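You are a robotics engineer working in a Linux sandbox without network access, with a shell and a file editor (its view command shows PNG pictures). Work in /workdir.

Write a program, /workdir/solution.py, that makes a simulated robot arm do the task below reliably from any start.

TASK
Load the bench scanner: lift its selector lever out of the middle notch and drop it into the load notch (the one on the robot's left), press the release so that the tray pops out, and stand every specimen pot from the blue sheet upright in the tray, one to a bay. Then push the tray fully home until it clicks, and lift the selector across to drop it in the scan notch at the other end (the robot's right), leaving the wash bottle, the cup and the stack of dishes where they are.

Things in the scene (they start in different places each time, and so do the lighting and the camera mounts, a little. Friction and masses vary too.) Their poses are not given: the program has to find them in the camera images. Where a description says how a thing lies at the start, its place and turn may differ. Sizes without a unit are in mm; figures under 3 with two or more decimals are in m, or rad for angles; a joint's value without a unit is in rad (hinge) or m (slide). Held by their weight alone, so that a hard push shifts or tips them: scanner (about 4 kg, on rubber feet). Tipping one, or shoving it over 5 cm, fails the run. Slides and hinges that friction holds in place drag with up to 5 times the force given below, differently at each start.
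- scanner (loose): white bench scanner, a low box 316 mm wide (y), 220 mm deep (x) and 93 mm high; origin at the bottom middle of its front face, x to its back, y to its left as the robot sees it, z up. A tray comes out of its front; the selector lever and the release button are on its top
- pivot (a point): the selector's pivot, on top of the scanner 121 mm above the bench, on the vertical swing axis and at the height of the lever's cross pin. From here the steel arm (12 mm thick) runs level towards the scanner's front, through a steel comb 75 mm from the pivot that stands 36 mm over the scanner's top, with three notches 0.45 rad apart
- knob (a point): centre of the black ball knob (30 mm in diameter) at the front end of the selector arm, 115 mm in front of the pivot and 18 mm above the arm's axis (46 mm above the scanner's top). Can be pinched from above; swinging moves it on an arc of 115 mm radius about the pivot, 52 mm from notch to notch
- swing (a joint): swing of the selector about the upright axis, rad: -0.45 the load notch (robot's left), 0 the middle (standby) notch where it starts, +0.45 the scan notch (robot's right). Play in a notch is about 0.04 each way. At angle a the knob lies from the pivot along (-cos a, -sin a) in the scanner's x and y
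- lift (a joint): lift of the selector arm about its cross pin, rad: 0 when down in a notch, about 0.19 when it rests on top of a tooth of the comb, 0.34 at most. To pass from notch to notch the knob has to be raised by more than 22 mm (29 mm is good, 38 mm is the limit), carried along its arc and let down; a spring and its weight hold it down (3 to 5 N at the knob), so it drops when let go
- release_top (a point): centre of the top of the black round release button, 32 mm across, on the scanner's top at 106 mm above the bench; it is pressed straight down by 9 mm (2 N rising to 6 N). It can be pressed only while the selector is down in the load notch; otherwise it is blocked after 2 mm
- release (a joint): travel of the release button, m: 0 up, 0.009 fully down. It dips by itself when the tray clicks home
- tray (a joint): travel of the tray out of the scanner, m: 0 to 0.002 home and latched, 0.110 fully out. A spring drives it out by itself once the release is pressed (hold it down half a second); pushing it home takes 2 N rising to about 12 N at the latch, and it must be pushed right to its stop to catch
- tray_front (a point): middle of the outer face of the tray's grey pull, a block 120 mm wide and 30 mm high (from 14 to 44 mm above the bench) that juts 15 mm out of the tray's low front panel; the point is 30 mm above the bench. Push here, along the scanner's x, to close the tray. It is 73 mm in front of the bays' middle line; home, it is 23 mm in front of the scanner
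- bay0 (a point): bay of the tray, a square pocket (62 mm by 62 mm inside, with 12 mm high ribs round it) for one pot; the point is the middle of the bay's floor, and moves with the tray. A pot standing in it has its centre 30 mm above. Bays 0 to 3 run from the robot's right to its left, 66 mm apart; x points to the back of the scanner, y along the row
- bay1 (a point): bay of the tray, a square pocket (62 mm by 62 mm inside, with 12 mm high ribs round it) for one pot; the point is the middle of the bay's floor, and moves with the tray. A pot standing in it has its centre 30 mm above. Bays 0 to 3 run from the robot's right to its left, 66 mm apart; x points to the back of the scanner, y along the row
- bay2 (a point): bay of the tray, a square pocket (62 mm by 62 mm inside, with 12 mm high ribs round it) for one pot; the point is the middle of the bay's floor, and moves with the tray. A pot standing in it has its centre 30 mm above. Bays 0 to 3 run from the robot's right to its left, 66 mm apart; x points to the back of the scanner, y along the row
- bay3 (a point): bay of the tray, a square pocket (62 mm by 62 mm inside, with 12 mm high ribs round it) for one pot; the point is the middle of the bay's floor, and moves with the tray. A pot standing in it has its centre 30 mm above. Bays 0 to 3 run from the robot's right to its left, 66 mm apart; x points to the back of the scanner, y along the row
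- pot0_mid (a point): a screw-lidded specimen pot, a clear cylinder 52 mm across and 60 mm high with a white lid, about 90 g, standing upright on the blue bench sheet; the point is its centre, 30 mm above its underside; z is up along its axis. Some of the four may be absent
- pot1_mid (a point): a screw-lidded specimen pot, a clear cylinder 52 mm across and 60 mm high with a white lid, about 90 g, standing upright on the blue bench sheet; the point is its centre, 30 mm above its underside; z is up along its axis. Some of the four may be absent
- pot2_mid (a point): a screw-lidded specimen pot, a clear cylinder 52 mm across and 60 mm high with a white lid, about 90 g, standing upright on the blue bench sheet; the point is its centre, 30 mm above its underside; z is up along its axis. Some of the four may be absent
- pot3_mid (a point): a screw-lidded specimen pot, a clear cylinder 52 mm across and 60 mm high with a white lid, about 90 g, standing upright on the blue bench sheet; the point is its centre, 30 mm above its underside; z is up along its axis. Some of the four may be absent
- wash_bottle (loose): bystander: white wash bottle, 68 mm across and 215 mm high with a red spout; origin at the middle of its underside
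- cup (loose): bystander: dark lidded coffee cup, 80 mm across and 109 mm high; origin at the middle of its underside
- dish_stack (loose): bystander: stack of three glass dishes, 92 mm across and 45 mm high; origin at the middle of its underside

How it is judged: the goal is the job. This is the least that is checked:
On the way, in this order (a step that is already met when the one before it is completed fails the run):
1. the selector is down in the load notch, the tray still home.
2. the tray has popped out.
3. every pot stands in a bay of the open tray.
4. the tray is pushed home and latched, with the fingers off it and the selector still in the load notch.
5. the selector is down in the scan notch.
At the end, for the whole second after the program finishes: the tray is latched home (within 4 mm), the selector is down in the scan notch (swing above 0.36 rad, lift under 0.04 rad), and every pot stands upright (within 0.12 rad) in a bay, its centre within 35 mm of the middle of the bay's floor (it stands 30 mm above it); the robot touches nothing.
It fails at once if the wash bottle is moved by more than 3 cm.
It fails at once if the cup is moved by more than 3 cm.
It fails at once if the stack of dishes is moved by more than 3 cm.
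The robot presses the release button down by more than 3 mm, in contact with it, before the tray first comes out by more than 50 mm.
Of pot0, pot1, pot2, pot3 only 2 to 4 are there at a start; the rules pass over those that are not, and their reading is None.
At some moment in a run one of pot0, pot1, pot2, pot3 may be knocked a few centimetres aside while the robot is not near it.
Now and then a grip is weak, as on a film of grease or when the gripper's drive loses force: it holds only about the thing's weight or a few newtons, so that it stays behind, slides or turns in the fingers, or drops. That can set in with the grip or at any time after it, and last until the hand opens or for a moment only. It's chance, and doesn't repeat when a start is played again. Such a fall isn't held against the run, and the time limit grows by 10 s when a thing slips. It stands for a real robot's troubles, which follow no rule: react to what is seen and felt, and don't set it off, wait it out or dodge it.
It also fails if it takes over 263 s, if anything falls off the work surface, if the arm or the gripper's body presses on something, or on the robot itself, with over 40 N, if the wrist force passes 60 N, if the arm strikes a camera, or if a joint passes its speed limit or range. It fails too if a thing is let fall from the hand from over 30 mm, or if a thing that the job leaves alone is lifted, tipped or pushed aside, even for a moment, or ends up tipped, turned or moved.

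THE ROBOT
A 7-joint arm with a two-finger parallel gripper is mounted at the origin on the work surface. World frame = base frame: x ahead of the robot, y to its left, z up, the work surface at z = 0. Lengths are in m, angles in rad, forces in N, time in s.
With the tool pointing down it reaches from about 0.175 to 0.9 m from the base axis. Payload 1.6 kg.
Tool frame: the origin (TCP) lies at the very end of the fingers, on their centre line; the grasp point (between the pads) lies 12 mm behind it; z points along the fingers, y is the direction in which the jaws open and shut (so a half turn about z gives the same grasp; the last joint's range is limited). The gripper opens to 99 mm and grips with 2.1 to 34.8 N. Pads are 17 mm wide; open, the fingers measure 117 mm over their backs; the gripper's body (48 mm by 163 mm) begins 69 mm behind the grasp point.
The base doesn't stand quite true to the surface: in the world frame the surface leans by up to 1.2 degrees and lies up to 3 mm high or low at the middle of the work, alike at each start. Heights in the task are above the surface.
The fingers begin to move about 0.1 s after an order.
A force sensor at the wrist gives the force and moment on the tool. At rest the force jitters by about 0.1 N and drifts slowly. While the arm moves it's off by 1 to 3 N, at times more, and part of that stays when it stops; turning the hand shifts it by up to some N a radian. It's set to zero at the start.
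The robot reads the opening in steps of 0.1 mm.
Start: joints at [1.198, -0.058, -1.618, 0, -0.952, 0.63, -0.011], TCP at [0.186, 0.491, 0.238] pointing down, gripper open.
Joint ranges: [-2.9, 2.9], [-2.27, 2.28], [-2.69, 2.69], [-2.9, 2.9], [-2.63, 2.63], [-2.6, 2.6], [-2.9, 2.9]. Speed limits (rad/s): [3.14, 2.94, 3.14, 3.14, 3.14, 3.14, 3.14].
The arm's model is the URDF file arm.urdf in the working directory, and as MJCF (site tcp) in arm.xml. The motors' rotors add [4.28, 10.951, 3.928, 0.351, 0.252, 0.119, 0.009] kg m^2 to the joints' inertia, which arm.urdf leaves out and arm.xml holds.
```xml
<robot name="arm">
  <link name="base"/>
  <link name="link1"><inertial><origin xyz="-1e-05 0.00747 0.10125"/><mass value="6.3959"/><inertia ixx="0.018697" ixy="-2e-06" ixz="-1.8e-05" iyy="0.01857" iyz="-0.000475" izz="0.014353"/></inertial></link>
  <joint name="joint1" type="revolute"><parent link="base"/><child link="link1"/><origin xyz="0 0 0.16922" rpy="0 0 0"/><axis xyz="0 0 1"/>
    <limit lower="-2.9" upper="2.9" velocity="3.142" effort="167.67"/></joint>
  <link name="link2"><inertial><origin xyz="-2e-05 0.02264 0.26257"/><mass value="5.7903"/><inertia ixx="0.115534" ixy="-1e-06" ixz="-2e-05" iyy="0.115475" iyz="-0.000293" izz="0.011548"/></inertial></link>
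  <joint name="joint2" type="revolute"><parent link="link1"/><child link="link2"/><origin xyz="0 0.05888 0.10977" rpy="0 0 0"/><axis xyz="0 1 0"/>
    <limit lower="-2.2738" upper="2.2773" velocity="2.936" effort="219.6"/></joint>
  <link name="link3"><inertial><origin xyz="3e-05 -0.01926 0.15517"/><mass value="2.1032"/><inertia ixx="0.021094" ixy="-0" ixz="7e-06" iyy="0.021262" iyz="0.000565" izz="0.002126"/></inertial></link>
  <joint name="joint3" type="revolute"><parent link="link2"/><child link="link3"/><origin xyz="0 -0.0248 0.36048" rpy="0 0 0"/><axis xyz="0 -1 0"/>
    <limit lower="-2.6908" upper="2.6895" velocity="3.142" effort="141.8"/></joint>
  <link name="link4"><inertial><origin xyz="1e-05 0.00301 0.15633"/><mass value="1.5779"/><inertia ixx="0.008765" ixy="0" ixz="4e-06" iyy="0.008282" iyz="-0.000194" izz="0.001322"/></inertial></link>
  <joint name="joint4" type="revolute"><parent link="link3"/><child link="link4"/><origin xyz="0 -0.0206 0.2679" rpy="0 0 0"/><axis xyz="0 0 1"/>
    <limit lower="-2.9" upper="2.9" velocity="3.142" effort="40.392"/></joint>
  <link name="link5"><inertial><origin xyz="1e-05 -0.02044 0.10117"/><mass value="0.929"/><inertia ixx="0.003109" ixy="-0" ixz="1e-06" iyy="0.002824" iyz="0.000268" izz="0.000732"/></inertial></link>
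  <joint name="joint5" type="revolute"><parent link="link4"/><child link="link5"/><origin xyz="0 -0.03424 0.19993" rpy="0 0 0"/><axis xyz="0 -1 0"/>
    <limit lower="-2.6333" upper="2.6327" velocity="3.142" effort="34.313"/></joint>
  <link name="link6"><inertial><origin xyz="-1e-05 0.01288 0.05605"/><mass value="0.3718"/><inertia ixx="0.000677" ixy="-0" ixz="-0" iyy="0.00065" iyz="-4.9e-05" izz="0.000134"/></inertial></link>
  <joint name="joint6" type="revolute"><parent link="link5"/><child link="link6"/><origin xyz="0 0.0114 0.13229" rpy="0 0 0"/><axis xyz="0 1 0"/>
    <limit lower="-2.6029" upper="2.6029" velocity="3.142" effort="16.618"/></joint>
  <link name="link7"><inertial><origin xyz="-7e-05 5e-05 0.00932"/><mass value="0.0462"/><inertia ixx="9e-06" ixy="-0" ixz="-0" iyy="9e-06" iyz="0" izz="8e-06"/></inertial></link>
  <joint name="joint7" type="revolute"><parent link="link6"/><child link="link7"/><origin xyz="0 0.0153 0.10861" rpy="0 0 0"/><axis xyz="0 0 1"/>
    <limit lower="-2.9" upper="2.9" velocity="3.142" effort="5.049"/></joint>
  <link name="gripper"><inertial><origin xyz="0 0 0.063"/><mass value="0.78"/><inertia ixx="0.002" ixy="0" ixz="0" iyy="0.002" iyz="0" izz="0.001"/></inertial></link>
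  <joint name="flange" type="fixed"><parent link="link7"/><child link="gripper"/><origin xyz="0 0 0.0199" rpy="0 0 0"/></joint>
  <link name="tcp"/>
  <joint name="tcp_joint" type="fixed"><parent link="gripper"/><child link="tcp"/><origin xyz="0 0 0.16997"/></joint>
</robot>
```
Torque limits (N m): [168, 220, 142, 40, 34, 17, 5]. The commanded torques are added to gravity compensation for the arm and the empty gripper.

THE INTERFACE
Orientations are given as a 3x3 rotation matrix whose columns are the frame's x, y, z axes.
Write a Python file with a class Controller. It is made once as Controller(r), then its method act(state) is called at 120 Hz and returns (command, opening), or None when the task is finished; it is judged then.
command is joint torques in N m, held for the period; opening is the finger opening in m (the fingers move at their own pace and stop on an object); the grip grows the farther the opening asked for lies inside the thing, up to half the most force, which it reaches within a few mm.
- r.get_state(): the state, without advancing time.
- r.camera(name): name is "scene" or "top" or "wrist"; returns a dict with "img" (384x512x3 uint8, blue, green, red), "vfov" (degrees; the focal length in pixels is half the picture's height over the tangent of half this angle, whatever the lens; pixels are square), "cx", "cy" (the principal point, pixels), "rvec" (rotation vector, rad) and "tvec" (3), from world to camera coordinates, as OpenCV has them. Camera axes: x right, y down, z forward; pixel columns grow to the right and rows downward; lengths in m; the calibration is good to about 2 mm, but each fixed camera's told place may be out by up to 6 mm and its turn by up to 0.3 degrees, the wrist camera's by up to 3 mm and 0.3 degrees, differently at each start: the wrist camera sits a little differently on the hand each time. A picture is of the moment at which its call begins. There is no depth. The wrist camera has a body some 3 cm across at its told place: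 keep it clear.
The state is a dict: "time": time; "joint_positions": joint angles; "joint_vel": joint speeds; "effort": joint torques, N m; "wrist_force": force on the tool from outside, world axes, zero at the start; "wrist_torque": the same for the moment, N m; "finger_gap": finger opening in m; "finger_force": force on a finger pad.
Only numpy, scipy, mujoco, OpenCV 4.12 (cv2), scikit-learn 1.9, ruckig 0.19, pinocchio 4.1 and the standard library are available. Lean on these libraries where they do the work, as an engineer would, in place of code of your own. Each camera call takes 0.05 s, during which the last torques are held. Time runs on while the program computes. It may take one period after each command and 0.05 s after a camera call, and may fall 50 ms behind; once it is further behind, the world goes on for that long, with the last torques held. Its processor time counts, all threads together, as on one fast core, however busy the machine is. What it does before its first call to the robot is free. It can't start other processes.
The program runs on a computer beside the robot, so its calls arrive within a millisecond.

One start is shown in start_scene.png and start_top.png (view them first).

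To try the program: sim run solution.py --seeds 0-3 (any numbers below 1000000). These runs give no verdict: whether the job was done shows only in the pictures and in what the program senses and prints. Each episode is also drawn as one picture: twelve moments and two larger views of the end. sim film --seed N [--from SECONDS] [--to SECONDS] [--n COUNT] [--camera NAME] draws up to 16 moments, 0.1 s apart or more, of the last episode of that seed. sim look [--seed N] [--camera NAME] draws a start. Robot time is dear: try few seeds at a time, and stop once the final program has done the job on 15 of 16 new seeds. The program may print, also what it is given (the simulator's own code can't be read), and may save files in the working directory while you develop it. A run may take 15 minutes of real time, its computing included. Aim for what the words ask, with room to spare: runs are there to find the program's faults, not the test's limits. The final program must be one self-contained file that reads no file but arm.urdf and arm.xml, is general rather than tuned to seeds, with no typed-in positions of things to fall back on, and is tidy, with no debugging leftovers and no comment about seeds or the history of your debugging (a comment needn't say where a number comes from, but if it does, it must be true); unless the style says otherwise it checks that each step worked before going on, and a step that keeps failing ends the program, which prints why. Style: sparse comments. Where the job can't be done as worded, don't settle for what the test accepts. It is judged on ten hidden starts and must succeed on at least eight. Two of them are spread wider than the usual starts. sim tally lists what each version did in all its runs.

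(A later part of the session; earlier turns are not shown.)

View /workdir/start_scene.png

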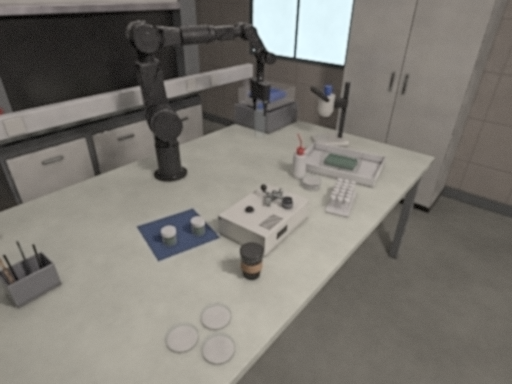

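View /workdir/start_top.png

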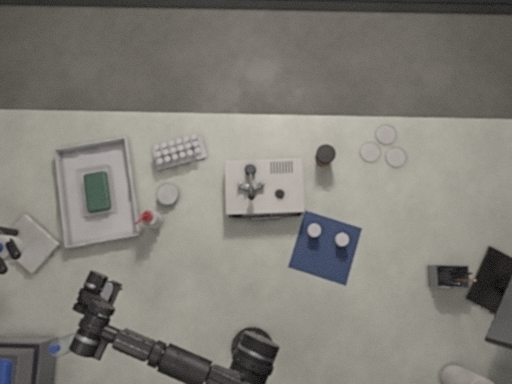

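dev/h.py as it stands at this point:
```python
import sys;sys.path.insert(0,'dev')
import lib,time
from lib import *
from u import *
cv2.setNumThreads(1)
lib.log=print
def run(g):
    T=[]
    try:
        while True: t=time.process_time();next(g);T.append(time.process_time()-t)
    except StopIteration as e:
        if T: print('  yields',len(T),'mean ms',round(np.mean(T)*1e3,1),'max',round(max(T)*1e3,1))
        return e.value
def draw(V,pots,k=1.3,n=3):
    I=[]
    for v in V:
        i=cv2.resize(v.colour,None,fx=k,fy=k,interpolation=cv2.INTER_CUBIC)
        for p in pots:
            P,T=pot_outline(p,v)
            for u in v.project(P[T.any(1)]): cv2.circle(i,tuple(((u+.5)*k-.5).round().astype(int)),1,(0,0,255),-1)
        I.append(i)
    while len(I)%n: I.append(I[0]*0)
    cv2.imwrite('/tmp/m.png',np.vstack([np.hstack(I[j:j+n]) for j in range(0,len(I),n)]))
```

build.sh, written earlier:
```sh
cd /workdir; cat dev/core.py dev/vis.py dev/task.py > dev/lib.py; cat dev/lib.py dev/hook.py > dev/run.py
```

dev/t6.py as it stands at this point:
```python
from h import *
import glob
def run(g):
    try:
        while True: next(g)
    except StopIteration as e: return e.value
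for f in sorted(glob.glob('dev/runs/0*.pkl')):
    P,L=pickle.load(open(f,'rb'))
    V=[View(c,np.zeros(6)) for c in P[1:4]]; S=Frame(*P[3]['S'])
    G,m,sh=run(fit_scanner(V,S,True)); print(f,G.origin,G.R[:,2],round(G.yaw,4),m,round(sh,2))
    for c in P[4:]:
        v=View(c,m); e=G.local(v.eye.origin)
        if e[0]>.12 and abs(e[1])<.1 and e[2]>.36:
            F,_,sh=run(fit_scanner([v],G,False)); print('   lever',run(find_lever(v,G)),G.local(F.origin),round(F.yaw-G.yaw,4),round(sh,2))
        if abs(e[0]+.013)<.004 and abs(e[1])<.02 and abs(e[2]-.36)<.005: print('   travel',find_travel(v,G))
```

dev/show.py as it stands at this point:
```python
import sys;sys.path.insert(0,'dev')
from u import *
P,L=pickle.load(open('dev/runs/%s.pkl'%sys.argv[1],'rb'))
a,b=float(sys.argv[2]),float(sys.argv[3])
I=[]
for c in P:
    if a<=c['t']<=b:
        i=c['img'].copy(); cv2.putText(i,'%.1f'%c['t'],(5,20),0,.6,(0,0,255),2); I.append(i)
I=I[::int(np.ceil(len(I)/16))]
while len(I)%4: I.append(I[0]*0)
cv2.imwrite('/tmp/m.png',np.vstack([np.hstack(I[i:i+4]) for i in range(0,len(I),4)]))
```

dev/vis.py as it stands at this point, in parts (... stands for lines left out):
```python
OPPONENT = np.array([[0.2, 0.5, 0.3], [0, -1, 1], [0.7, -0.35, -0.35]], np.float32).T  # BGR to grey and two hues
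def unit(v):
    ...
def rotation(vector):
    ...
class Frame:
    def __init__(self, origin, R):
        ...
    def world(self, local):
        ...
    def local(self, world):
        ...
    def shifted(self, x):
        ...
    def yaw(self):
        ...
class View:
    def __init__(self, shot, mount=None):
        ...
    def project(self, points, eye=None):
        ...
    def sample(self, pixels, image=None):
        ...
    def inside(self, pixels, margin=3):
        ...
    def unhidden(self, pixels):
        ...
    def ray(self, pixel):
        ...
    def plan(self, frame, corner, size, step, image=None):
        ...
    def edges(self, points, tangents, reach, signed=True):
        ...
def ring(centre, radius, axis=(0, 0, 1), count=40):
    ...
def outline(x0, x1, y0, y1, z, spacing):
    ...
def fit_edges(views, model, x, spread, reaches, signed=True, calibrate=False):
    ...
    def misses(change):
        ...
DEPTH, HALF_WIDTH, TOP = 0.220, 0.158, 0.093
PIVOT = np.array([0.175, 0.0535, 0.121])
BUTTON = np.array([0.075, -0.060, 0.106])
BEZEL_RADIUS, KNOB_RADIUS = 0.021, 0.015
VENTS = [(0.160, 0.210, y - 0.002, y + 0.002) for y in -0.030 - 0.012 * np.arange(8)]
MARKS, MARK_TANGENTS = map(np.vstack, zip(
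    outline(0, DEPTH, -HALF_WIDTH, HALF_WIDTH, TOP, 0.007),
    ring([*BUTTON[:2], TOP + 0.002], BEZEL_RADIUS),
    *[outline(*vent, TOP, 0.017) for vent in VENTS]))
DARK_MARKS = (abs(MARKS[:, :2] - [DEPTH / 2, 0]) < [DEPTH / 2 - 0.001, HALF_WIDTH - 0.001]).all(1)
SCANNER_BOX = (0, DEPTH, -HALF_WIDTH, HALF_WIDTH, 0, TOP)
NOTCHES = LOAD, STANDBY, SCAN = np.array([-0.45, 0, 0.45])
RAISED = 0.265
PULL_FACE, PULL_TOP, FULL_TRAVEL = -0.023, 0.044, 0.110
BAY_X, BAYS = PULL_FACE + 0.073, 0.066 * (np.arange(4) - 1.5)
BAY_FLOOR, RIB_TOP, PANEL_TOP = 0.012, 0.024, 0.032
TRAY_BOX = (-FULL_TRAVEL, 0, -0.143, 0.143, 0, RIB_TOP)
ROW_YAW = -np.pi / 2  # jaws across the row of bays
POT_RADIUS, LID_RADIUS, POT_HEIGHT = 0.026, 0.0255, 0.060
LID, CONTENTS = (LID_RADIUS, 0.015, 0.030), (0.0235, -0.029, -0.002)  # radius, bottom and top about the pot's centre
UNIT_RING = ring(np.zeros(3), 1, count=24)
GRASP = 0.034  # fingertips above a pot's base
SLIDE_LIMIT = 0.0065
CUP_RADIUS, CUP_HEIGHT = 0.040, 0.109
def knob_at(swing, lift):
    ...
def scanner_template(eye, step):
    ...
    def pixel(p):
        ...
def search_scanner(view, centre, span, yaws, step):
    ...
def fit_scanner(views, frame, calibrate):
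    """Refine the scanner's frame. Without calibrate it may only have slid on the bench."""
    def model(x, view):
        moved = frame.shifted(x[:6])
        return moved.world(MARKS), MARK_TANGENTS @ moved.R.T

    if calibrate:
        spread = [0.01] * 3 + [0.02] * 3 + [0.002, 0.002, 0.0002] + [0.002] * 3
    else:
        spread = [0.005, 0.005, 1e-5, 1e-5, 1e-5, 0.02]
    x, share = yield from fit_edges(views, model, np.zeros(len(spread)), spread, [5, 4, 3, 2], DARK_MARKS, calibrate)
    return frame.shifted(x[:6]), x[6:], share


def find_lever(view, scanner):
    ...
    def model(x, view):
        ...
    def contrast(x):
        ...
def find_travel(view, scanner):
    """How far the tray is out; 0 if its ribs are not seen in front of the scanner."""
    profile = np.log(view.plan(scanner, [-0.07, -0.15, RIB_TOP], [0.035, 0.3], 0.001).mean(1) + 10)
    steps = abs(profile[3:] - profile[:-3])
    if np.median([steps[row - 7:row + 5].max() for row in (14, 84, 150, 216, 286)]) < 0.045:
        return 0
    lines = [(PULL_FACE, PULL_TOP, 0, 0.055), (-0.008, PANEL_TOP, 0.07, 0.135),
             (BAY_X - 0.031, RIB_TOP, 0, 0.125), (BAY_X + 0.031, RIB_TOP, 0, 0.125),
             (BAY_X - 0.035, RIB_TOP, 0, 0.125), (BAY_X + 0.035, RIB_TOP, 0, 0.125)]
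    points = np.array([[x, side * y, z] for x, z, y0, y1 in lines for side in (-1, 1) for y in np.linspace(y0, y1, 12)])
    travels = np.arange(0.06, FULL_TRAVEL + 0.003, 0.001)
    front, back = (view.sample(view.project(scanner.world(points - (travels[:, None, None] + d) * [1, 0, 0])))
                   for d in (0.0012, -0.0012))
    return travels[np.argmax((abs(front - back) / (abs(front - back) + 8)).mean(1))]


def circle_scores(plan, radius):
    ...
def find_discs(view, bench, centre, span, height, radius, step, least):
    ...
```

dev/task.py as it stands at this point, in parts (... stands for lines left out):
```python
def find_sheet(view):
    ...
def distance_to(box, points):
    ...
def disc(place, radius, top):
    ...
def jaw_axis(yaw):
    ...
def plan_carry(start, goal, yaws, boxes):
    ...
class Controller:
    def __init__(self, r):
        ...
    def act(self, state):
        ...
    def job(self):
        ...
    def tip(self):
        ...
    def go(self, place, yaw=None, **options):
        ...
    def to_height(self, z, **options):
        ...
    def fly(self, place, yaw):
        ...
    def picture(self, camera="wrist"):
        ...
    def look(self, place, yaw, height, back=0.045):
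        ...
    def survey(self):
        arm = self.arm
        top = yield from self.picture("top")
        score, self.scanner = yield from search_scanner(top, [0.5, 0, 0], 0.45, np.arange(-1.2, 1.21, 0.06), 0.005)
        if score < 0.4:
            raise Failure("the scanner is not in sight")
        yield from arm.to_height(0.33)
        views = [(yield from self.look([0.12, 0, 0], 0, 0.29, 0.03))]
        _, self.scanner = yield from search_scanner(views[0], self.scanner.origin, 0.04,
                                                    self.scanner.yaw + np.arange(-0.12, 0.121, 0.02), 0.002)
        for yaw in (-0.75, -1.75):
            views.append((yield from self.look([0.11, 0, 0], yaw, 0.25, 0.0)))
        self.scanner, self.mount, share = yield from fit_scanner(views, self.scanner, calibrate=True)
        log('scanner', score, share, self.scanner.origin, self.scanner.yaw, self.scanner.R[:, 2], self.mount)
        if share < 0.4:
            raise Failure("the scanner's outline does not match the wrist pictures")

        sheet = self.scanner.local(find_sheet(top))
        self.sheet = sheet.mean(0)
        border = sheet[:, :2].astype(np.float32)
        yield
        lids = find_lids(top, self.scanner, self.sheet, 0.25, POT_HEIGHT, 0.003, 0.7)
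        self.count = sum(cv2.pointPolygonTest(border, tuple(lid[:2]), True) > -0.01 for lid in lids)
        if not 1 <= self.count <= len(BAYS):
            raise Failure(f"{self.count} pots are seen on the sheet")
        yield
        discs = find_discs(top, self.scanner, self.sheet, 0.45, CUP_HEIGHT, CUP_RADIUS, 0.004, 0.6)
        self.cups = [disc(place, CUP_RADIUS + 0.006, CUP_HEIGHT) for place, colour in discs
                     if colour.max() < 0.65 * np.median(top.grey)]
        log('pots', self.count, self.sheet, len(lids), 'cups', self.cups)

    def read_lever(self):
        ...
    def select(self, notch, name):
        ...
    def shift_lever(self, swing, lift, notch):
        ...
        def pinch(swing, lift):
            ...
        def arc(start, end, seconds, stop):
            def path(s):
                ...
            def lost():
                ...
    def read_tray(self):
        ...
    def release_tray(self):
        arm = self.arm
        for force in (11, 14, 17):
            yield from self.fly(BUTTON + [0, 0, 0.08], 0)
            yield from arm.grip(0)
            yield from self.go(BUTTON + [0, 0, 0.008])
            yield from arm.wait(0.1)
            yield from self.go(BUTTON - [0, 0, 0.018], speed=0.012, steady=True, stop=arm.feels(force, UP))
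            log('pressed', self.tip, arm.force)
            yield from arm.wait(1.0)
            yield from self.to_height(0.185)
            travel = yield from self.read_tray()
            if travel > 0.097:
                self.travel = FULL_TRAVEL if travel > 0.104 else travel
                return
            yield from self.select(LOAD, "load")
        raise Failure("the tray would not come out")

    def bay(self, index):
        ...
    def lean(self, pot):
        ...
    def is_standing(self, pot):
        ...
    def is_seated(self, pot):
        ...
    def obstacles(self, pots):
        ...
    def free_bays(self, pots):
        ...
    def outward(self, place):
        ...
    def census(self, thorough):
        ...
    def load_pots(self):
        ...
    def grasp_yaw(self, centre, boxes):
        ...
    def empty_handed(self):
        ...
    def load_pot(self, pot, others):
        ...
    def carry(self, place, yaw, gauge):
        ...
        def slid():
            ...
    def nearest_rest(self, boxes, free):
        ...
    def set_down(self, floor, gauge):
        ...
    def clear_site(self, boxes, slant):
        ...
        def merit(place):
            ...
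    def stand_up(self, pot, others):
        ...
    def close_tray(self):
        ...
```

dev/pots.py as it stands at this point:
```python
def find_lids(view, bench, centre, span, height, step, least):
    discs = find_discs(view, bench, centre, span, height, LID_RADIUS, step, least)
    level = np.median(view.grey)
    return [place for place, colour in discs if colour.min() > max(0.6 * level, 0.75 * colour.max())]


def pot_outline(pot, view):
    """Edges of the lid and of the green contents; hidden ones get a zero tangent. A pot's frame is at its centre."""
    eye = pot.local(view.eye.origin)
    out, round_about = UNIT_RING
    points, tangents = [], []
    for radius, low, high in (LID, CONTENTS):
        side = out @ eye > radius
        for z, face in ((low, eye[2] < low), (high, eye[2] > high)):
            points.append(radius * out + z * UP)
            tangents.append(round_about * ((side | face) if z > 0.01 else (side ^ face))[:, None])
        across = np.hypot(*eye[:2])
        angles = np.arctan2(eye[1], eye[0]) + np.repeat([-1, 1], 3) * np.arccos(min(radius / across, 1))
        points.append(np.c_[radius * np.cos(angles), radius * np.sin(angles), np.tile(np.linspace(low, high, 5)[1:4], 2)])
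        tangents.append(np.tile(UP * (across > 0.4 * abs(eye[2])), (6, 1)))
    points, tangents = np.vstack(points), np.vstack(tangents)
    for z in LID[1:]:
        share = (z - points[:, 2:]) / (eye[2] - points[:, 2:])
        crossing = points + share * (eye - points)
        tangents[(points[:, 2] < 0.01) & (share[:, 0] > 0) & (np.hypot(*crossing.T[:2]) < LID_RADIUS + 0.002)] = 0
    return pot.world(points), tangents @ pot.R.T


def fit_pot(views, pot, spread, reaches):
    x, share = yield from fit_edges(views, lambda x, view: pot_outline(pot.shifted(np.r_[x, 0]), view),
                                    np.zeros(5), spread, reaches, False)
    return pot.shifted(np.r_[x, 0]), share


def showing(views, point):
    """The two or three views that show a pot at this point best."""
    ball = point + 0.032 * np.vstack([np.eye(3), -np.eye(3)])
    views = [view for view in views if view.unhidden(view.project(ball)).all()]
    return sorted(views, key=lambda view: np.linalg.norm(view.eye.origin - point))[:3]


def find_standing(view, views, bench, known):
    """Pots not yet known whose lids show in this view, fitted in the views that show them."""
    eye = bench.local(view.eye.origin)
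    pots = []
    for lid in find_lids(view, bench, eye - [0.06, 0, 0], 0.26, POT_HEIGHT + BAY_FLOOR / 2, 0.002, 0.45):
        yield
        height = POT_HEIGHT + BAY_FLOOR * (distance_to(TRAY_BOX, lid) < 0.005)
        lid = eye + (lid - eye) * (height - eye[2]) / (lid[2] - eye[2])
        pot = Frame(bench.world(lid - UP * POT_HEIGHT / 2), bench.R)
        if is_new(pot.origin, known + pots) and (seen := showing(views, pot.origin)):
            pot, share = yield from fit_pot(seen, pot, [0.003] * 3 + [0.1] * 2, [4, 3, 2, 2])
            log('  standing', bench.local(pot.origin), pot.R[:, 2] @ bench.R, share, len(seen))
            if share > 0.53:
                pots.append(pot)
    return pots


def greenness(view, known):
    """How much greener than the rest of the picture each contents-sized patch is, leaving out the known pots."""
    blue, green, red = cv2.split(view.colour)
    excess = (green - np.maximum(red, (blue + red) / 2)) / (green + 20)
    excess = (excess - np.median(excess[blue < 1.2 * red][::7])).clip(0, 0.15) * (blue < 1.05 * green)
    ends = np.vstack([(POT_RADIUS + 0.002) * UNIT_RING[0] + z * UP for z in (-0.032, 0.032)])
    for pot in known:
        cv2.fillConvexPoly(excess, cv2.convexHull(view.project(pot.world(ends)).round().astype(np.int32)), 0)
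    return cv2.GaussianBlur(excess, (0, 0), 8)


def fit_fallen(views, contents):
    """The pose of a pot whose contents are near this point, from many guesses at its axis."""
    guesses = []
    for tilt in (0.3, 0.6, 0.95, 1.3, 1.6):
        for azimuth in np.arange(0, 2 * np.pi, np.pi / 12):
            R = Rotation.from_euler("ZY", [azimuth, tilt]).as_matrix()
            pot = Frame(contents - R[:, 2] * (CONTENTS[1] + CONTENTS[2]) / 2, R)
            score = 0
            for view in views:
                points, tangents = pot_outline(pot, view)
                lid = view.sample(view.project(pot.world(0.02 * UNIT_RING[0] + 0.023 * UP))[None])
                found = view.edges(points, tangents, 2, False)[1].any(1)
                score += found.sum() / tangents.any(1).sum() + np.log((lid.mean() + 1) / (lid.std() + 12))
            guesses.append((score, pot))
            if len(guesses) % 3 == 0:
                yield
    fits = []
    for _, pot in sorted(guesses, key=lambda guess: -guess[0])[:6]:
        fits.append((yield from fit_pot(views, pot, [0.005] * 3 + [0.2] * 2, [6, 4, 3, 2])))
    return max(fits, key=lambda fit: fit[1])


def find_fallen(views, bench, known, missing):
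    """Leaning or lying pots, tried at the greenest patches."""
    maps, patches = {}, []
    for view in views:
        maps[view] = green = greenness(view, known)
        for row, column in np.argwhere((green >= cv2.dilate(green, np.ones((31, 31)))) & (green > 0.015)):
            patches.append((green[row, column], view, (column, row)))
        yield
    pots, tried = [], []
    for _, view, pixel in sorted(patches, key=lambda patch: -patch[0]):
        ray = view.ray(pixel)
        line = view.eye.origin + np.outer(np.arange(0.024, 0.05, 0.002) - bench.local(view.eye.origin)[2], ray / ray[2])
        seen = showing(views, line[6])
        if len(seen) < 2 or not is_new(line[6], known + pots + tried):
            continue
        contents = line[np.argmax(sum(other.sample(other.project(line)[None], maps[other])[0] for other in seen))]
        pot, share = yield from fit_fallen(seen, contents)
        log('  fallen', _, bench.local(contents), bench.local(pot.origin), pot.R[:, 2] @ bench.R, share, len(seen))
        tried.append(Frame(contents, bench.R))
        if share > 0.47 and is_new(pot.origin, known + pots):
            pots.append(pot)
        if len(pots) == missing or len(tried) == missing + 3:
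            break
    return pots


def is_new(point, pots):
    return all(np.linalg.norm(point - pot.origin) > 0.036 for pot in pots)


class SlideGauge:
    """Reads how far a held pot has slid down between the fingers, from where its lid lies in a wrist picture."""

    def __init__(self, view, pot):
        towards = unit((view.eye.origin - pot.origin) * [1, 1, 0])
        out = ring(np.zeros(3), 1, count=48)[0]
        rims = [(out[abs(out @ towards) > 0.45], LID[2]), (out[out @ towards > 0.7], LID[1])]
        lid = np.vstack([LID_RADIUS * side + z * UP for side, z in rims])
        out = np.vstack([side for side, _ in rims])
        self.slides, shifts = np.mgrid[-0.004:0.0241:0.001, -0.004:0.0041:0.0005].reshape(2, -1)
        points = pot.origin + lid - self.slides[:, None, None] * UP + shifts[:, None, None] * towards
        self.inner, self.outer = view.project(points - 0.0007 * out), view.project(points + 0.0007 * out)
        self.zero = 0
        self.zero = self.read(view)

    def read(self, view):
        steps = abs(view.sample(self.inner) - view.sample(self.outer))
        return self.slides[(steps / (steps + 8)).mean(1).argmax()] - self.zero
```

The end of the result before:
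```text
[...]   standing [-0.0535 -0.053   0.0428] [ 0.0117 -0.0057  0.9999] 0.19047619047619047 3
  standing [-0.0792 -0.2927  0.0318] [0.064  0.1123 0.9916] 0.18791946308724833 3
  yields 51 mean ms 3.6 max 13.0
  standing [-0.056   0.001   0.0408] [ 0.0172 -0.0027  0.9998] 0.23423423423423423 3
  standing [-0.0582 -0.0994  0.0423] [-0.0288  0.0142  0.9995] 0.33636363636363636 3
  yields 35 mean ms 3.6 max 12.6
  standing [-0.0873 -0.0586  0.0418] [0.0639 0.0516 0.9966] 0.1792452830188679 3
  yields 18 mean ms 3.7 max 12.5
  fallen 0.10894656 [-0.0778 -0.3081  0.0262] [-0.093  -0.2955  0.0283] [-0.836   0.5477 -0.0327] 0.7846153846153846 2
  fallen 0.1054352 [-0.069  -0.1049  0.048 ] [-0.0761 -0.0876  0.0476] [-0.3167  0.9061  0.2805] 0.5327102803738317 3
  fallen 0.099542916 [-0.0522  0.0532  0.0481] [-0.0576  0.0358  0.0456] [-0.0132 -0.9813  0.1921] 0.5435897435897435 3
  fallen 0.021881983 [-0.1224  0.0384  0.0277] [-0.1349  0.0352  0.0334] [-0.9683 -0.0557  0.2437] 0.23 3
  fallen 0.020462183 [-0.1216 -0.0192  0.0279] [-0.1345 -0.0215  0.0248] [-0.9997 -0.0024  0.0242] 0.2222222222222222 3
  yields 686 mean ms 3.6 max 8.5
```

```bash
cd /workdir && cat > dev/t7.py <<'E'
from h import *
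import glob
def run(g):
    try:
        while True: next(g)
    except StopIteration as e: return e.value
I=[];R=[]
for f in sorted(glob.glob('dev/runs/0*.pkl')):
    P,L=pickle.load(open(f,'rb'))
    V=[View(c,np.zeros(6)) for c in P[1:5]]; S=Frame(*P[3]['S'])
    G,m,sh=run(fit_scanner(V,S,True))
    M=[v.edges(G.world(MARKS),MARK_TANGENTS@G.R.T,3,DARK_MARKS) for v in V]
    def res(x,keep=False):
        F=G.shifted(x[:6]); out=[]
        for v,(fo,n) in zip(V,M):
            p=v.told.shifted(m+x[6:12]).local(F.world(MARKS)); p=p[:,:2]/p[:,2:]; r2=(p*p).sum(1,keepdims=True)
            u=p*(1+x[12]*r2+x[13])*v.K[0,0]+v.K[:2,2]; out.append(((u-fo)*n).sum(1))
        return np.r_[np.concatenate(out),x[6:12]/[.002,.002,.0002,.002,.002,.002]*.3,x[12:]*w]
    for w in ([1e4,1e4],[.1,1e4],[.1,.1]):
        o=least_squares(res,np.zeros(14),loss='cauchy',f_scale=.3); print(f,w,round(o.cost,1),G.shifted(o.x[:6]).origin,G.shifted(o.x[:6]).R[:,2],m+o.x[6:12],o.x[12:], P[1]['vfov'])
    for c in P[4:]:
        v=View(c,m); e=G.local(v.eye.origin)
        if abs(e[0]+.013)<.004 and abs(e[1])<.02 and abs(e[2]-.36)<.005:
            I.append(v.plan(G,[-.15,-.16,.024],[.16,.32],.0004)); break
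cv2.imwrite('/tmp/m.png',np.hstack(I).astype('u1'))
E
python dev/t7.py
```

View /tmp/m.png

```text
dev/runs/0411a90f.pkl [10000.0, 10000.0] 26.7 [0.5903 0.0166 0.0007] [ 0.0055 -0.0002  1.    ] [-0.0015 -0.0008 -0.     -0.0002  0.004   0.002 ] [-0. -0.] 58.78903650911471
dev/runs/0411a90f.pkl [0.1, 10000.0] 25.1 [0.5904 0.0166 0.0012] [0.0041 0.0012 1.    ] [-0.0014 -0.0006 -0.     -0.0003  0.0038  0.002 ] [-0.0078 -0.    ] 58.78903650911471
dev/runs/0411a90f.pkl [0.1, 0.1] 25.0 [0.5904 0.0165 0.002 ] [0.0044 0.0009 1.    ] [-0.0014 -0.0004 -0.     -0.0004  0.0038  0.0012] [-0.0083 -0.0023] 58.78903650911471
dev/runs/04163c78.pkl [10000.0, 10000.0] 25.1 [0.5238 0.0531 0.0019] [ 0.0043 -0.0012  1.    ] [-0.0005  0.0014  0.      0.0009  0.0025  0.0024] [-0. -0.] 58.78903650911471
dev/runs/04163c78.pkl [0.1, 10000.0] 24.9 [0.5239 0.053  0.0021] [ 0.0035 -0.0006  1.    ] [-0.0005  0.0015  0.      0.0007  0.0024  0.0022] [-0.0037 -0.    ] 58.78903650911471
dev/runs/04163c78.pkl [0.1, 0.1] 24.9 [0.5239 0.053  0.003 ] [ 0.0038 -0.0006  1.    ] [-0.0006  0.0018  0.      0.0011  0.0025  0.0021] [-0.004  -0.0026] 58.78903650911471
dev/runs/0418028a.pkl [10000.0, 10000.0] 36.5 [ 0.4877  0.0285 -0.0007] [0.0026 0.0005 1.    ] [-0.0004 -0.0023 -0.     -0.0026 -0.0018  0.0058] [-0. -0.] 58.78903650911471
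dev/runs/0418028a.pkl [0.1, 10000.0] 36.1 [ 0.4879  0.0283 -0.0003] [-0.0003  0.0028  1.    ] [-0.0002 -0.0023 -0.     -0.0031 -0.0023  0.005 ] [-0.0084 -0.    ] 58.78903650911471
dev/runs/0418028a.pkl [0.1, 0.1] 34.6 [0.488  0.0281 0.0059] [-0.0016  0.0014  1.    ] [ 0.0008  0.0004 -0.     -0.0009 -0.0057  0.0009] [-0.014  -0.0186] 58.78903650911471
dev/runs/045bbb1d.pkl [10000.0, 10000.0] 37.0 [ 0.5715 -0.0183 -0.0015] [0.0091 0.0003 1.    ] [-0.0003  0.0022  0.      0.0028  0.0006  0.0036] [ 0. -0.] 58.78903650911471
dev/runs/045bbb1d.pkl [0.1, 10000.0] 37.0 [ 0.5715 -0.0183 -0.0014] [0.01   0.0001 1.    ] [-0.0003  0.0021  0.      0.0027  0.0008  0.0038] [ 0.001 -0.   ] 58.78903650911471
dev/runs/045bbb1d.pkl [0.1, 0.1] 35.3 [ 0.5714 -0.0174  0.008 ] [ 0.0115 -0.0058  0.9999] [ 0.0016  0.0041  0.      0.001  -0.0053  0.0061] [-0.0053 -0.0273] 58.78903650911471
dev/runs/04962c89.pkl [10000.0, 10000.0] 31.0 [ 0.5905  0.0863 -0.0001] [ 0.0048 -0.0028  1.    ] [ 0.0018 -0.0003  0.      0.0003  0.0011  0.0004] [-0. -0.] 58.78903650911471
dev/runs/04962c89.pkl [0.1, 10000.0] 29.2 [0.5907 0.0862 0.0005] [ 0.0017 -0.0012  1.    ] [0.002  0.     0.     0.0004 0.0005 0.0003] [-0.0104 -0.    ] 58.78903650911471
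dev/runs/04962c89.pkl [0.1, 0.1] 28.7 [0.5906 0.0862 0.0029] [ 0.0032 -0.0025  1.    ] [ 0.0023  0.0003  0.     -0.0006 -0.0004 -0.0006] [-0.0123 -0.0064] 58.78903650911471
```

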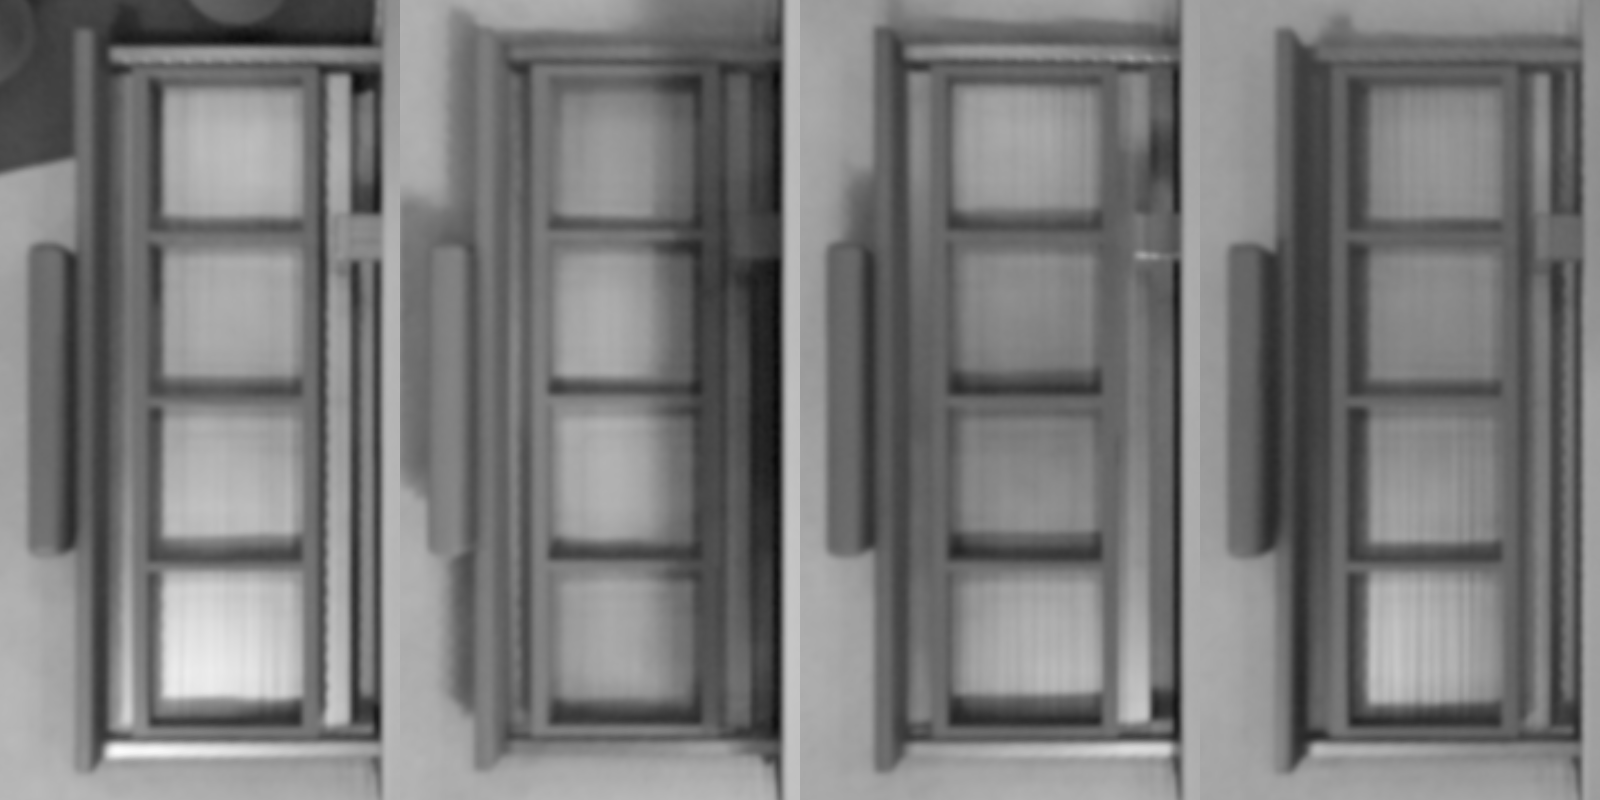

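```bash
cd /workdir && python - <<'E'
s=open('dev/vis.py').read()
s=s.replace('''    lines = [(PULL_FACE, PULL_TOP, 0, 0.055), (-0.008, PANEL_TOP, 0.07, 0.135),
             (BAY_X - 0.031, RIB_TOP, 0, 0.125), (BAY_X + 0.031, RIB_TOP, 0, 0.125),
             (BAY_X - 0.035, RIB_TOP, 0, 0.125), (BAY_X + 0.035, RIB_TOP, 0, 0.125)]
''','''    lines = [(PULL_FACE + 0.0015, PULL_TOP, 0, 0.055), (-0.0075, PANEL_TOP, 0.07, 0.135)]
    lines += [(BAY_X + x, RIB_TOP, 0, 0.125) for x in (-0.037, -0.031, 0.031, 0.037)]
''').replace('''    travels = np.arange(0.06, FULL_TRAVEL + 0.003, 0.001)
''','''    travels = FULL_TRAVEL - 0.001 * np.arange(50)
''').replace('''    return travels[np.argmax((abs(front - back) / (abs(front - back) + 8)).mean(1))]
''','''    scores = (abs(front - back) / (abs(front - back) + 8)).mean(1)
    log('   tray scores', scores[:2].max() / scores.max(), scores[:2].max() / scores[4:].max())
    return FULL_TRAVEL if scores[:2].max() > 0.75 * scores.max() else travels[scores.argmax()]
''').replace("[0.002, 0.002, 0.0002] + [0.002] * 3","[0.003, 0.003, 0.0002] + [0.005] * 3")
open('dev/vis.py','w').write(s)
s=open('dev/task.py').read()
s=s.replace('''        for yaw in (-0.75, -1.75):
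            views.append((yield from self.look([0.11, 0, 0], yaw, 0.25, 0.0)))
''','''        for x, y, yaw in ((0.10, 0.01, 1.3), (0.09, 0.08, 0), (0.09, -0.09, 0), (0.10, -0.02, -1.5)):
            views.append((yield from self.look([x, y, 0], yaw, 0.27, 0)))
''').replace("self.travel = FULL_TRAVEL if travel > 0.104 else travel","self.travel = travel")
open('dev/task.py','w').write(s)
s=open('dev/pots.py').read()
s=s.replace("share > 0.53","share > 0.5").replace("share > 0.47","share > 0.42").replace("""            log('  standing', bench.local(pot.origin), pot.R[:, 2] @ bench.R, share, len(seen))""","""            if share > .36: log('  standing', bench.local(pot.origin), pot.R[:, 2] @ bench.R, share, len(seen))""")
open('dev/pots.py','w').write(s)
E
sh dev/build.sh; python dev/t6.py | grep -v lever; sim run dev/run.py --seeds 3-6 > dev/o.txt; grep -v "carry False\|pinch\|refit" dev/o.txt
```

```text
dev/runs/0411a90f.pkl [0.5903 0.0166 0.0005] [ 0.0038 -0.0002  1.    ] -0.0019 [-0.0012 -0.0007 -0.      0.      0.0031  0.0018] 0.88
   tray scores 1.0 1.1438924
   travel 0.11
dev/runs/04163c78.pkl [0.5238 0.053  0.0018] [ 0.0044 -0.0023  1.    ] -0.0109 [-0.0004  0.001   0.     -0.0003  0.0022  0.001 ] 0.88
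   tray scores 1.0 1.1141075
   travel 0.11
   tray scores 1.0 1.1153702
   travel 0.11
   tray scores 1.0 1.106805
   travel 0.11
dev/runs/0418028a.pkl [ 0.4874  0.0282 -0.0009] [ 0.0033 -0.0022  1.    ] -0.2303 [-0.0004 -0.002  -0.     -0.0021 -0.0016 -0.0003] 0.79
   tray scores 1.0 1.0828558
   travel 0.11
   travel 0
dev/runs/045bbb1d.pkl [ 0.5712 -0.0183 -0.0013] [ 0.0135 -0.0041  0.9999] 0.1197 [-0.0002  0.001   0.     -0.0002  0.0009  0.002 ] 0.7
dev/runs/04962c89.pkl [ 0.5905  0.0862 -0.    ] [ 0.0044 -0.0025  1.    ] 0.2266 [ 0.002  -0.0005 -0.     -0.0003  0.0008 -0.0003] 0.81
   tray scores 1.0 1.1247915
   travel 0.11
   travel 0
seed 3: ran (113.32 s)
  peaks (forces smoothed over 0.04 s; joint_speed as a share of its limit): {'wrist_N': 20.64, 'joint_speed': 0.64}
  printed:
    10.3 scanner 0.8062 0.9 [0.5239 0.053  0.0018] -0.0117 [ 0.0034 -0.0011  1.    ] [-0.0001  0.0011  0.      0.0001  0.0013  0.0015]
    10.3 pots 3 [-0.0339 -0.3742 -0.0015] 3 cups [[0.2321, 0.2321, -0.3242, -0.3242, 0.046, 0.109]]
    12.5 lever [-0.0324 -0.009 ]
    15.9 carried False 0.029 [-2.6919 -0.3063 -4.0531]
    19.0 lever [-0.4507  0.0082]
    22.7 pressed [ 0.075 -0.06   0.095] [-0.2657 -1.7666 10.8145]
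    25.3    tray scores 1.0 1.0871
    25.3 travel 0.11
    29.8   standing [-0.1041 -0.418   0.0295] [-0.003  -0.0179  0.9998] 0.7778 1
    31.0   standing [ 0.0402 -0.3222  0.0297] [0.0095 0.0176 0.9998] 0.7619 1
    31.1   standing [ 0.0207 -0.4246  0.0309] [0.0068 0.     1.    ] 1.0 1
    32.1 census 3 3 3
    34.5 near [ 0.0416 -0.3241  0.03  ] [ 0.0014 -0.0019 -0.    ] 0.0465
    A pot is not where it was; looking again.
    40.8   standing [-0.104  -0.4179  0.0298] [-0.0048 -0.0131  0.9999] 0.7778 1
    42.0   standing [ 0.0207 -0.4246  0.0309] [0.007  0.0018 1.    ] 1.0 1
    42.1   standing [ 0.0167 -0.2526  0.0289] [0.0042 0.0264 0.9996] 0.7963 1
    42.1 census 3 3 3
    44.6 near [ 0.0166 -0.2526  0.03  ] [-0.0001 -0.     -0.    ] 0.6818
    46.1 grip 0.0517 17.3958
    46.4 plan -1.5708 [-0.06 -0.16] 0.037 0.0
    52.1 down 0.0002
    56.2   standing [-0.0599  0.0327  0.0415] [0.0062 0.0239 0.9997] 0.8514 2
    58.7   standing [-0.1039 -0.4179  0.0298] [-0.0065 -0.0163  0.9998] 0.8 1
    59.8   standing [ 0.0207 -0.4246  0.0309] [0.0075 0.003  1.    ] 1.0 1
    59.8 census 3 2 2
    62.3 near [-0.1041 -0.4179  0.03  ] [-0.0002 -0.      0.    ] 0.6818
    63.8 grip 0.0517 17.3951
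    64.1 plan -1.5708 [-0.0821 -0.2255] 0.037 0.0
    70.7 down -0.0003
    74.8   standing [-0.06    0.0329  0.0415] [0.0102 0.0181 0.9998] 0.8133 2
    74.9   standing [-0.0595 -0.0328  0.0419] [-0.0076 -0.0065  1.    ] 0.8889 2
    78.0   standing [ 0.0207 -0.4247  0.031 ] [0.0076 0.0042 1.    ] 1.0 1
    78.0 census 3 1 1
    80.5 near [ 0.0209 -0.4249  0.03  ] [ 0.0002 -0.0003  0.    ] 0.7955
    82.0 grip 0.0517 17.3945
    82.3 plan -1.5708 [-0.04 -0.2 ] 0.037 -0.001
    88.3 down 0.0
    92.3   standing [-0.0605  0.0331  0.0415] [0.0299 0.0114 0.9995] 0.8133 2
    92.5   standing [-0.0597 -0.0327  0.0421] [-0.0011 -0.0102  0.9999] 0.8592 2
    92.6   standing [-0.0595 -0.0989  0.0422] [-0.007   0.0036  1.    ] 0.869 2
    93.2 census 3 0 0
    100.8 pushed [-0.0216 -0.      0.022 ] [-15.7798   9.0395   7.6521]
    101.9 back [-0.045 -0.     0.022] [ 0.4799  0.0312 -0.0108]
    103.4 travel 0
    104.7 lever [-0.451   0.0074]
    108.9 carried False 0.029 [ 4.8138  2.2005 -7.4343]
    112.0 lever [ 0.4502 -0.021 ]
    Done at 112 s: 3 pots loaded, tray latched, selector in the scan notch.
    dev/runs/04163c78.pkl
seed 4: ran (101.58 s)
  peaks (forces smoothed over 0.04 s; joint_speed as a share of its limit): {'wrist_N': 24.7, 'joint_speed': 0.58}
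  printed:
    10.6 scanner 0.859 0.7154 [ 0.5718 -0.018  -0.0021] 0.1177 [ 0.0064 -0.0028  1.    ] [ 0.0013  0.0021  0.      0.003  -0.0033  0.0025]
    10.6 pots 3 [-0.1442 -0.3365  0.0024] 3 cups [[0.1338, 0.1338, -0.2465, -0.2465, 0.046, 0.109]]
    12.7 lever [-0.0063  0.0076]
    16.2 carried False 0.029 [-3.106   3.3528 -3.4582]
    19.3 lever [-0.448   0.0114]
    22.6 pressed [ 0.075  -0.06    0.0987] [-0.8011  0.2378 11.8702]
    25.3    tray scores 1.0 1.0398
    25.3 travel 0.11
    27.7   standing [-0.0624 -0.2909  0.0304] [-0.0038 -0.0157  0.9999] 0.8214 1
    29.6   standing [-0.2013 -0.376   0.0301] [-0.0135 -0.0126  0.9998] 0.7907 1
    30.6   standing [-0.0852 -0.4164  0.0309] [-0.0145  0.0451  0.9989] 1.0 1
    31.6 census 3 3 3
    34.0 near [-0.0633 -0.2917  0.03  ] [-0.0009 -0.0008  0.    ] 0.7209
    35.6 grip 0.0517 17.3966
    35.8 plan -1.5708 [-0.0617 -0.1294] 0.037 -0.001
    41.8 down -0.0007
    45.9   standing [-0.0604  0.0345  0.041 ] [ 0.0073 -0.0541  0.9985] 0.7143 2
    48.1   standing [-0.2014 -0.376   0.0301] [-0.0112 -0.0147  0.9998] 0.7727 1
    49.1   standing [-0.0852 -0.4164  0.031 ] [-0.0134  0.0432  0.999 ] 1.0 1
    49.1 census 3 2 2
    51.5 near [-0.2025 -0.3762  0.03  ] [-0.0012 -0.0002  0.    ] 0.7045
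    53.1 grip 0.0517 17.3953
    53.3 plan -1.5708 [-0.08 -0.18] 0.037 0.0
    59.9 down -0.0008
    64.0   standing [-0.0595 -0.0322  0.0414] [-0.023  -0.0353  0.9991] 0.7794 2
    64.1   standing [-0.0605  0.0324  0.0413] [0.0114 0.0232 0.9997] 0.76 2
    66.9   standing [-0.0855 -0.4162  0.0311] [-0.004   0.0391  0.9992] 1.0 1
    66.9 census 3 1 1
    69.3 near [-0.0863 -0.4152  0.0301] [-0.0008  0.001   0.0001] 0.6818
    70.9 grip 0.0517 17.3948
    71.1 plan -1.5708 [-0.0732 -0.2571] 0.037 -0.001
    76.9 down -0.0007
    81.0   standing [-0.0592 -0.0323  0.0418] [-0.0312 -0.034   0.9989] 0.8088 2
    81.1   standing [-0.0603  0.0326  0.0412] [0.0027 0.0146 0.9999] 0.76 2
    81.3   standing [-0.0606 -0.0993  0.0407] [ 0.0134 -0.0131  0.9998] 0.8 2
    81.6 census 3 0 0
    89.1 pushed [-0.0222  0.      0.022 ] [-15.1746  -6.4706  13.2211]
    90.2 back [-0.045  0.     0.022] [-0.0481  0.0203 -0.4452]
    91.7 travel 0
    93.0 lever [-0.4471  0.0157]
    97.2 carried False 0.029 [ 3.9157  3.9423 -7.2531]
    100.3 lever [0.4488 0.0016]
    Done at 100 s: 3 pots loaded, tray latched, selector in the scan notch.
    dev/runs/045bbb1d.pkl
seed 5: ran (85.07 s, 0.06 s of it while the program computed)
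  peaks (forces smoothed over 0.04 s; joint_speed as a share of its limit): {'wrist_N': 21.75, 'joint_speed': 0.58}
  printed:
    10.5 scanner 0.8484 0.7792 [ 0.5996  0.0757 -0.0015] -0.1069 [ 0.0002 -0.0019  1.    ] [-0.0001  0.0024  0.     -0.0025 -0.0017 -0.0025]
    10.5 pots 2 [ 0.0244 -0.3881  0.0023] 2 cups [[0.1904, 0.1904, -0.3301, -0.3301, 0.046, 0.109]]
    12.7 lever [-0.0313  0.0097]
    16.1 carried False 0.029 [-0.5195 -0.138  -4.0821]
    19.2 lever [-0.4482  0.0138]
    22.6 pressed [ 0.075  -0.06    0.0976] [ 0.8028 -2.9224 11.4656]
    25.3    tray scores 1.0 1.0737
    25.3 travel 0.11
    27.7   standing [-0.1181  0.2181  0.03  ] [ 0.0617 -0.0935  0.9937] 0.4222 1
    29.9   standing [-0.0044 -0.313   0.0302] [ 0.0154 -0.0006  0.9999] 1.0 1
    31.0   standing [ 0.0899 -0.3307  0.029 ] [-0.019  -0.0404  0.999 ] 0.7568 1
    31.8 census 2 2 2
    34.3 near [-0.0043 -0.3131  0.03  ] [ 0.     -0.0001  0.    ] 0.7273
    35.8 grip 0.0517 17.3957
    36.1 plan -1.5708 [-0.06 -0.12] 0.037 0.0
    41.5 down -0.0002
    45.6   standing [-0.0597 -0.0328  0.0419] [-0.0148 -0.0087  0.9999] 0.8472 2
    49.1   standing [ 0.0898 -0.3308  0.0294] [-0.0168 -0.0384  0.9991] 0.7568 1
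    49.1 census 2 1 1
    52.8 near [ 0.0888 -0.3321  0.03  ] [-0.001  -0.0013  0.    ] 0.8095
    54.4 grip 0.0517 17.3992
    54.6 plan -2.6708 [-0.04 -0.2 ] 0.037 -0.001
    60.0 down 0.0007
    64.0   standing [-0.0597 -0.0328  0.0423] [-0.0112 -0.008   0.9999] 0.8472 2
    64.2   standing [-0.0564 -0.1024  0.0423] [ 0.0126 -0.0109  0.9999] 0.8824 2
    64.6   standing [-0.1187  0.2176  0.0309] [ 0.0349 -0.0719  0.9968] 0.5 1
    65.1 census 2 0 0
    72.6 pushed [-0.0226 -0.      0.022 ] [-15.9693   8.457   11.6716]
    73.6 back [-0.045  0.     0.022] [ 0.1161  0.0961 -0.1667]
    75.1 travel 0
    76.4 lever [-0.4486  0.0127]
    80.6 carried False 0.029 [ 6.0644  1.1875 -7.4095]
    83.7 lever [0.449  0.0061]
    Done at 84 s: 2 pots loaded, tray latched, selector in the scan notch.
    dev/runs/04720836.pkl
seed 6: stopped at 124.75 s: the program stopped with an error, or used up its computing time (124.75 s)
  peaks (forces smoothed over 0.04 s; joint_speed as a share of its limit): {'wrist_N': 25.54, 'joint_speed': 0.61}
  printed:
    Traceback (most recent call last):
      File "/workdir/dev/run.py", line 1072, in act
        pickle.dump((s.robot.pics, np.array(s.L)), open(name, 'wb')); print(name)
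        ~~~~~~~~~~~^^^^^^^^^^^^^^^^^^^^^^^^^^^^^^^^^^^^^^^^^^^^^^^^^
    OSError: [Errno 27] File too large
    10.0 scanner 0.825 0.77 [0.5234 0.1262 0.0029] 0.4794 [ 0.0071 -0.0014  1.    ] [-0.0006  0.0009  0.      0.0007  0.0001  0.002 ]
    10.0 pots 4 [-0.1269 -0.298  -0.0022] 4 cups [[0.0311, 0.0311, -0.384, -0.384, 0.046, 0.109]]
    12.1 lever [ 0.0056 -0.0001]
    15.6 carried False 0.029 [-2.474  -2.1738 -3.4412]
    18.7 lever [-0.449   0.0087]
    22.4 pressed [ 0.075 -0.06   0.094] [ 0.3398 -2.4085 11.8941]
    25.1    tray scores 1.0 1.094
    25.1 travel 0.11
    27.7   standing [-0.162  -0.2773  0.0293] [-0.0206  0.0054  0.9998] 0.7069 1
    27.8   standing [-0.0425 -0.2737  0.0305] [-0.0084 -0.0149  0.9999] 0.9286 1
    27.9   standing [-0.1528 -0.2142  0.0296] [-0.0097 -0.0094  0.9999] 0.7857 2
    29.8   standing [-0.097  -0.3866  0.0292] [ 0.0032 -0.0109  0.9999] 0.9074 1
    31.9 census 4 4 4
    34.4 near [-0.1534 -0.2151  0.03  ] [-0.0006 -0.0009  0.    ] 0.6136
    35.9 grip 0.0517 17.3962
    36.2 plan -1.5708 [-0.06 -0.16] 0.037 0.0
    42.6 down -0.0003
    46.7   standing [-0.06    0.0993  0.0409] [-0.0105  0.0139  0.9998] 0.8068 2
    47.4   standing [-0.162  -0.2762  0.03  ] [-0.0141 -0.0142  0.9998] 0.931 1
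    47.5   standing [-0.0427 -0.2737  0.0304] [-0.002  -0.0145  0.9999] 0.9286 1
    49.2   standing [-0.097  -0.3866  0.0292] [ 0.0043 -0.0114  0.9999] 0.9259 1
    49.2 census 4 3 3
    51.7 near [-0.0431 -0.2751  0.03  ] [-0.0004 -0.0014  0.    ] 0.7045
    53.2 grip 0.0517 17.3963
    53.5 plan -1.5708 [-0.0516 -0.1211] 0.037 0.001
    59.1 down -0.0002
    63.2   standing [-0.0605  0.0327  0.0416] [0.0124 0.0262 0.9996] 0.7467 2
    63.3   standing [-0.0603  0.0994  0.0409] [-0.0006  0.0135  0.9999] 0.7674 2
    63.9   standing [-0.162  -0.2764  0.0299] [-0.0103 -0.0102  0.9999] 0.8793 1
    65.5   standing [-0.0969 -0.3866  0.0289] [ 0.002  -0.0132  0.9999] 0.8889 1
    65.5 census 4 2 2
    67.9 near [-0.1629 -0.2773  0.03  ] [-0.0008 -0.001  -0.    ] 0.75
    69.5 grip 0.0517 17.3955
    69.7 plan -1.5708 [-0.08 -0.18] 0.037 0.001
    75.0 down -0.0002
    79.1   standing [-0.0605  0.0327  0.0416] [0.0146 0.0273 0.9995] 0.7867 2
    79.2   standing [-0.0601  0.099   0.0407] [-0.0072  0.0258  0.9996] 0.7333 2
    79.4   standing [-0.0591 -0.0319  0.041 ] [-0.0368 -0.0232  0.9991] 0.8356 2
    81.1   standing [-0.097  -0.3864  0.0295] [ 0.0018 -0.0126  0.9999] 0.8889 1
    81.1 census 4 1 1
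    84.4 near [-0.0975 -0.3868  0.03  ] [-0.0005 -0.0004 -0.    ] 0.8409
    86.0 grip 0.0517 17.3954
    86.2 plan -2.3708 [-0.0787 -0.2429] 0.037 0.0
    87.6 carry True [-1, -1, 0, 2, 21] 0.0516 5.3307
    87.8 carry True [] 0.0401 0.0
    A pot slipped in the fingers.
    91.8   standing [-0.0603  0.0327  0.0414] [0.0049 0.0276 0.9996] 0.7867 2
    92.0   standing [-0.0593 -0.0321  0.041 ] [-0.0284 -0.0157  0.9995] 0.7917 2
    92.1   standing [-0.0601  0.0991  0.0408] [-0.0047  0.0224  0.9997] 0.7753 2
    92.6   standing [-0.0929 -0.3047  0.0297] [-0.0109 -0.0098  0.9999] 0.8276 1
    92.7 census 4 1 1
    95.2 near [-0.0934 -0.3057  0.03  ] [-0.0006 -0.001  -0.    ] 0.75
    96.7 grip 0.0517 17.3955
    97.0 plan -1.5708 [-0.0767 -0.2024] 0.037 0.001
    101.4 down -0.0002
    105.5   standing [-0.0591 -0.0322  0.0416] [-0.0349 -0.0123  0.9993] 0.8356 2
    105.6   standing [-0.0604  0.0326  0.0415] [0.0091 0.0296 0.9995] 0.8108 2
    105.7   standing [-0.06    0.0994  0.0413] [-0.0095  0.0092  0.9999] 0.7841 2
    105.9   standing [-0.0602 -0.0979  0.0408] [ 0.0042 -0.0263  0.9996] 0.75 2
    106.1 census 4 0 0
    113.6 pushed [-0.0224  0.      0.022 ] [-15.4349  -6.8922  14.2931]
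    114.7 back [-0.045 -0.     0.022] [-0.0625  0.0903 -0.3139]
    116.2 travel 0
    117.5 lever [-0.4494  0.0073]
    121.7 carried False 0.029 [ 3.3503  4.5078 -7.3627]
    124.8 lever [ 0.4494 -0.0009]
    Done at 125 s: 4 pots loaded, tray latched, selector in the scan notch.
seed 3 drawn, picture: /workdir/pics/film_12_3.png
seed 4 drawn, picture: /workdir/pics/film_12_4.png
seed 5 drawn, picture: /workdir/pics/film_12_5.png
seed 6 drawn, picture: /workdir/pics/film_12_6.png
4 run
```

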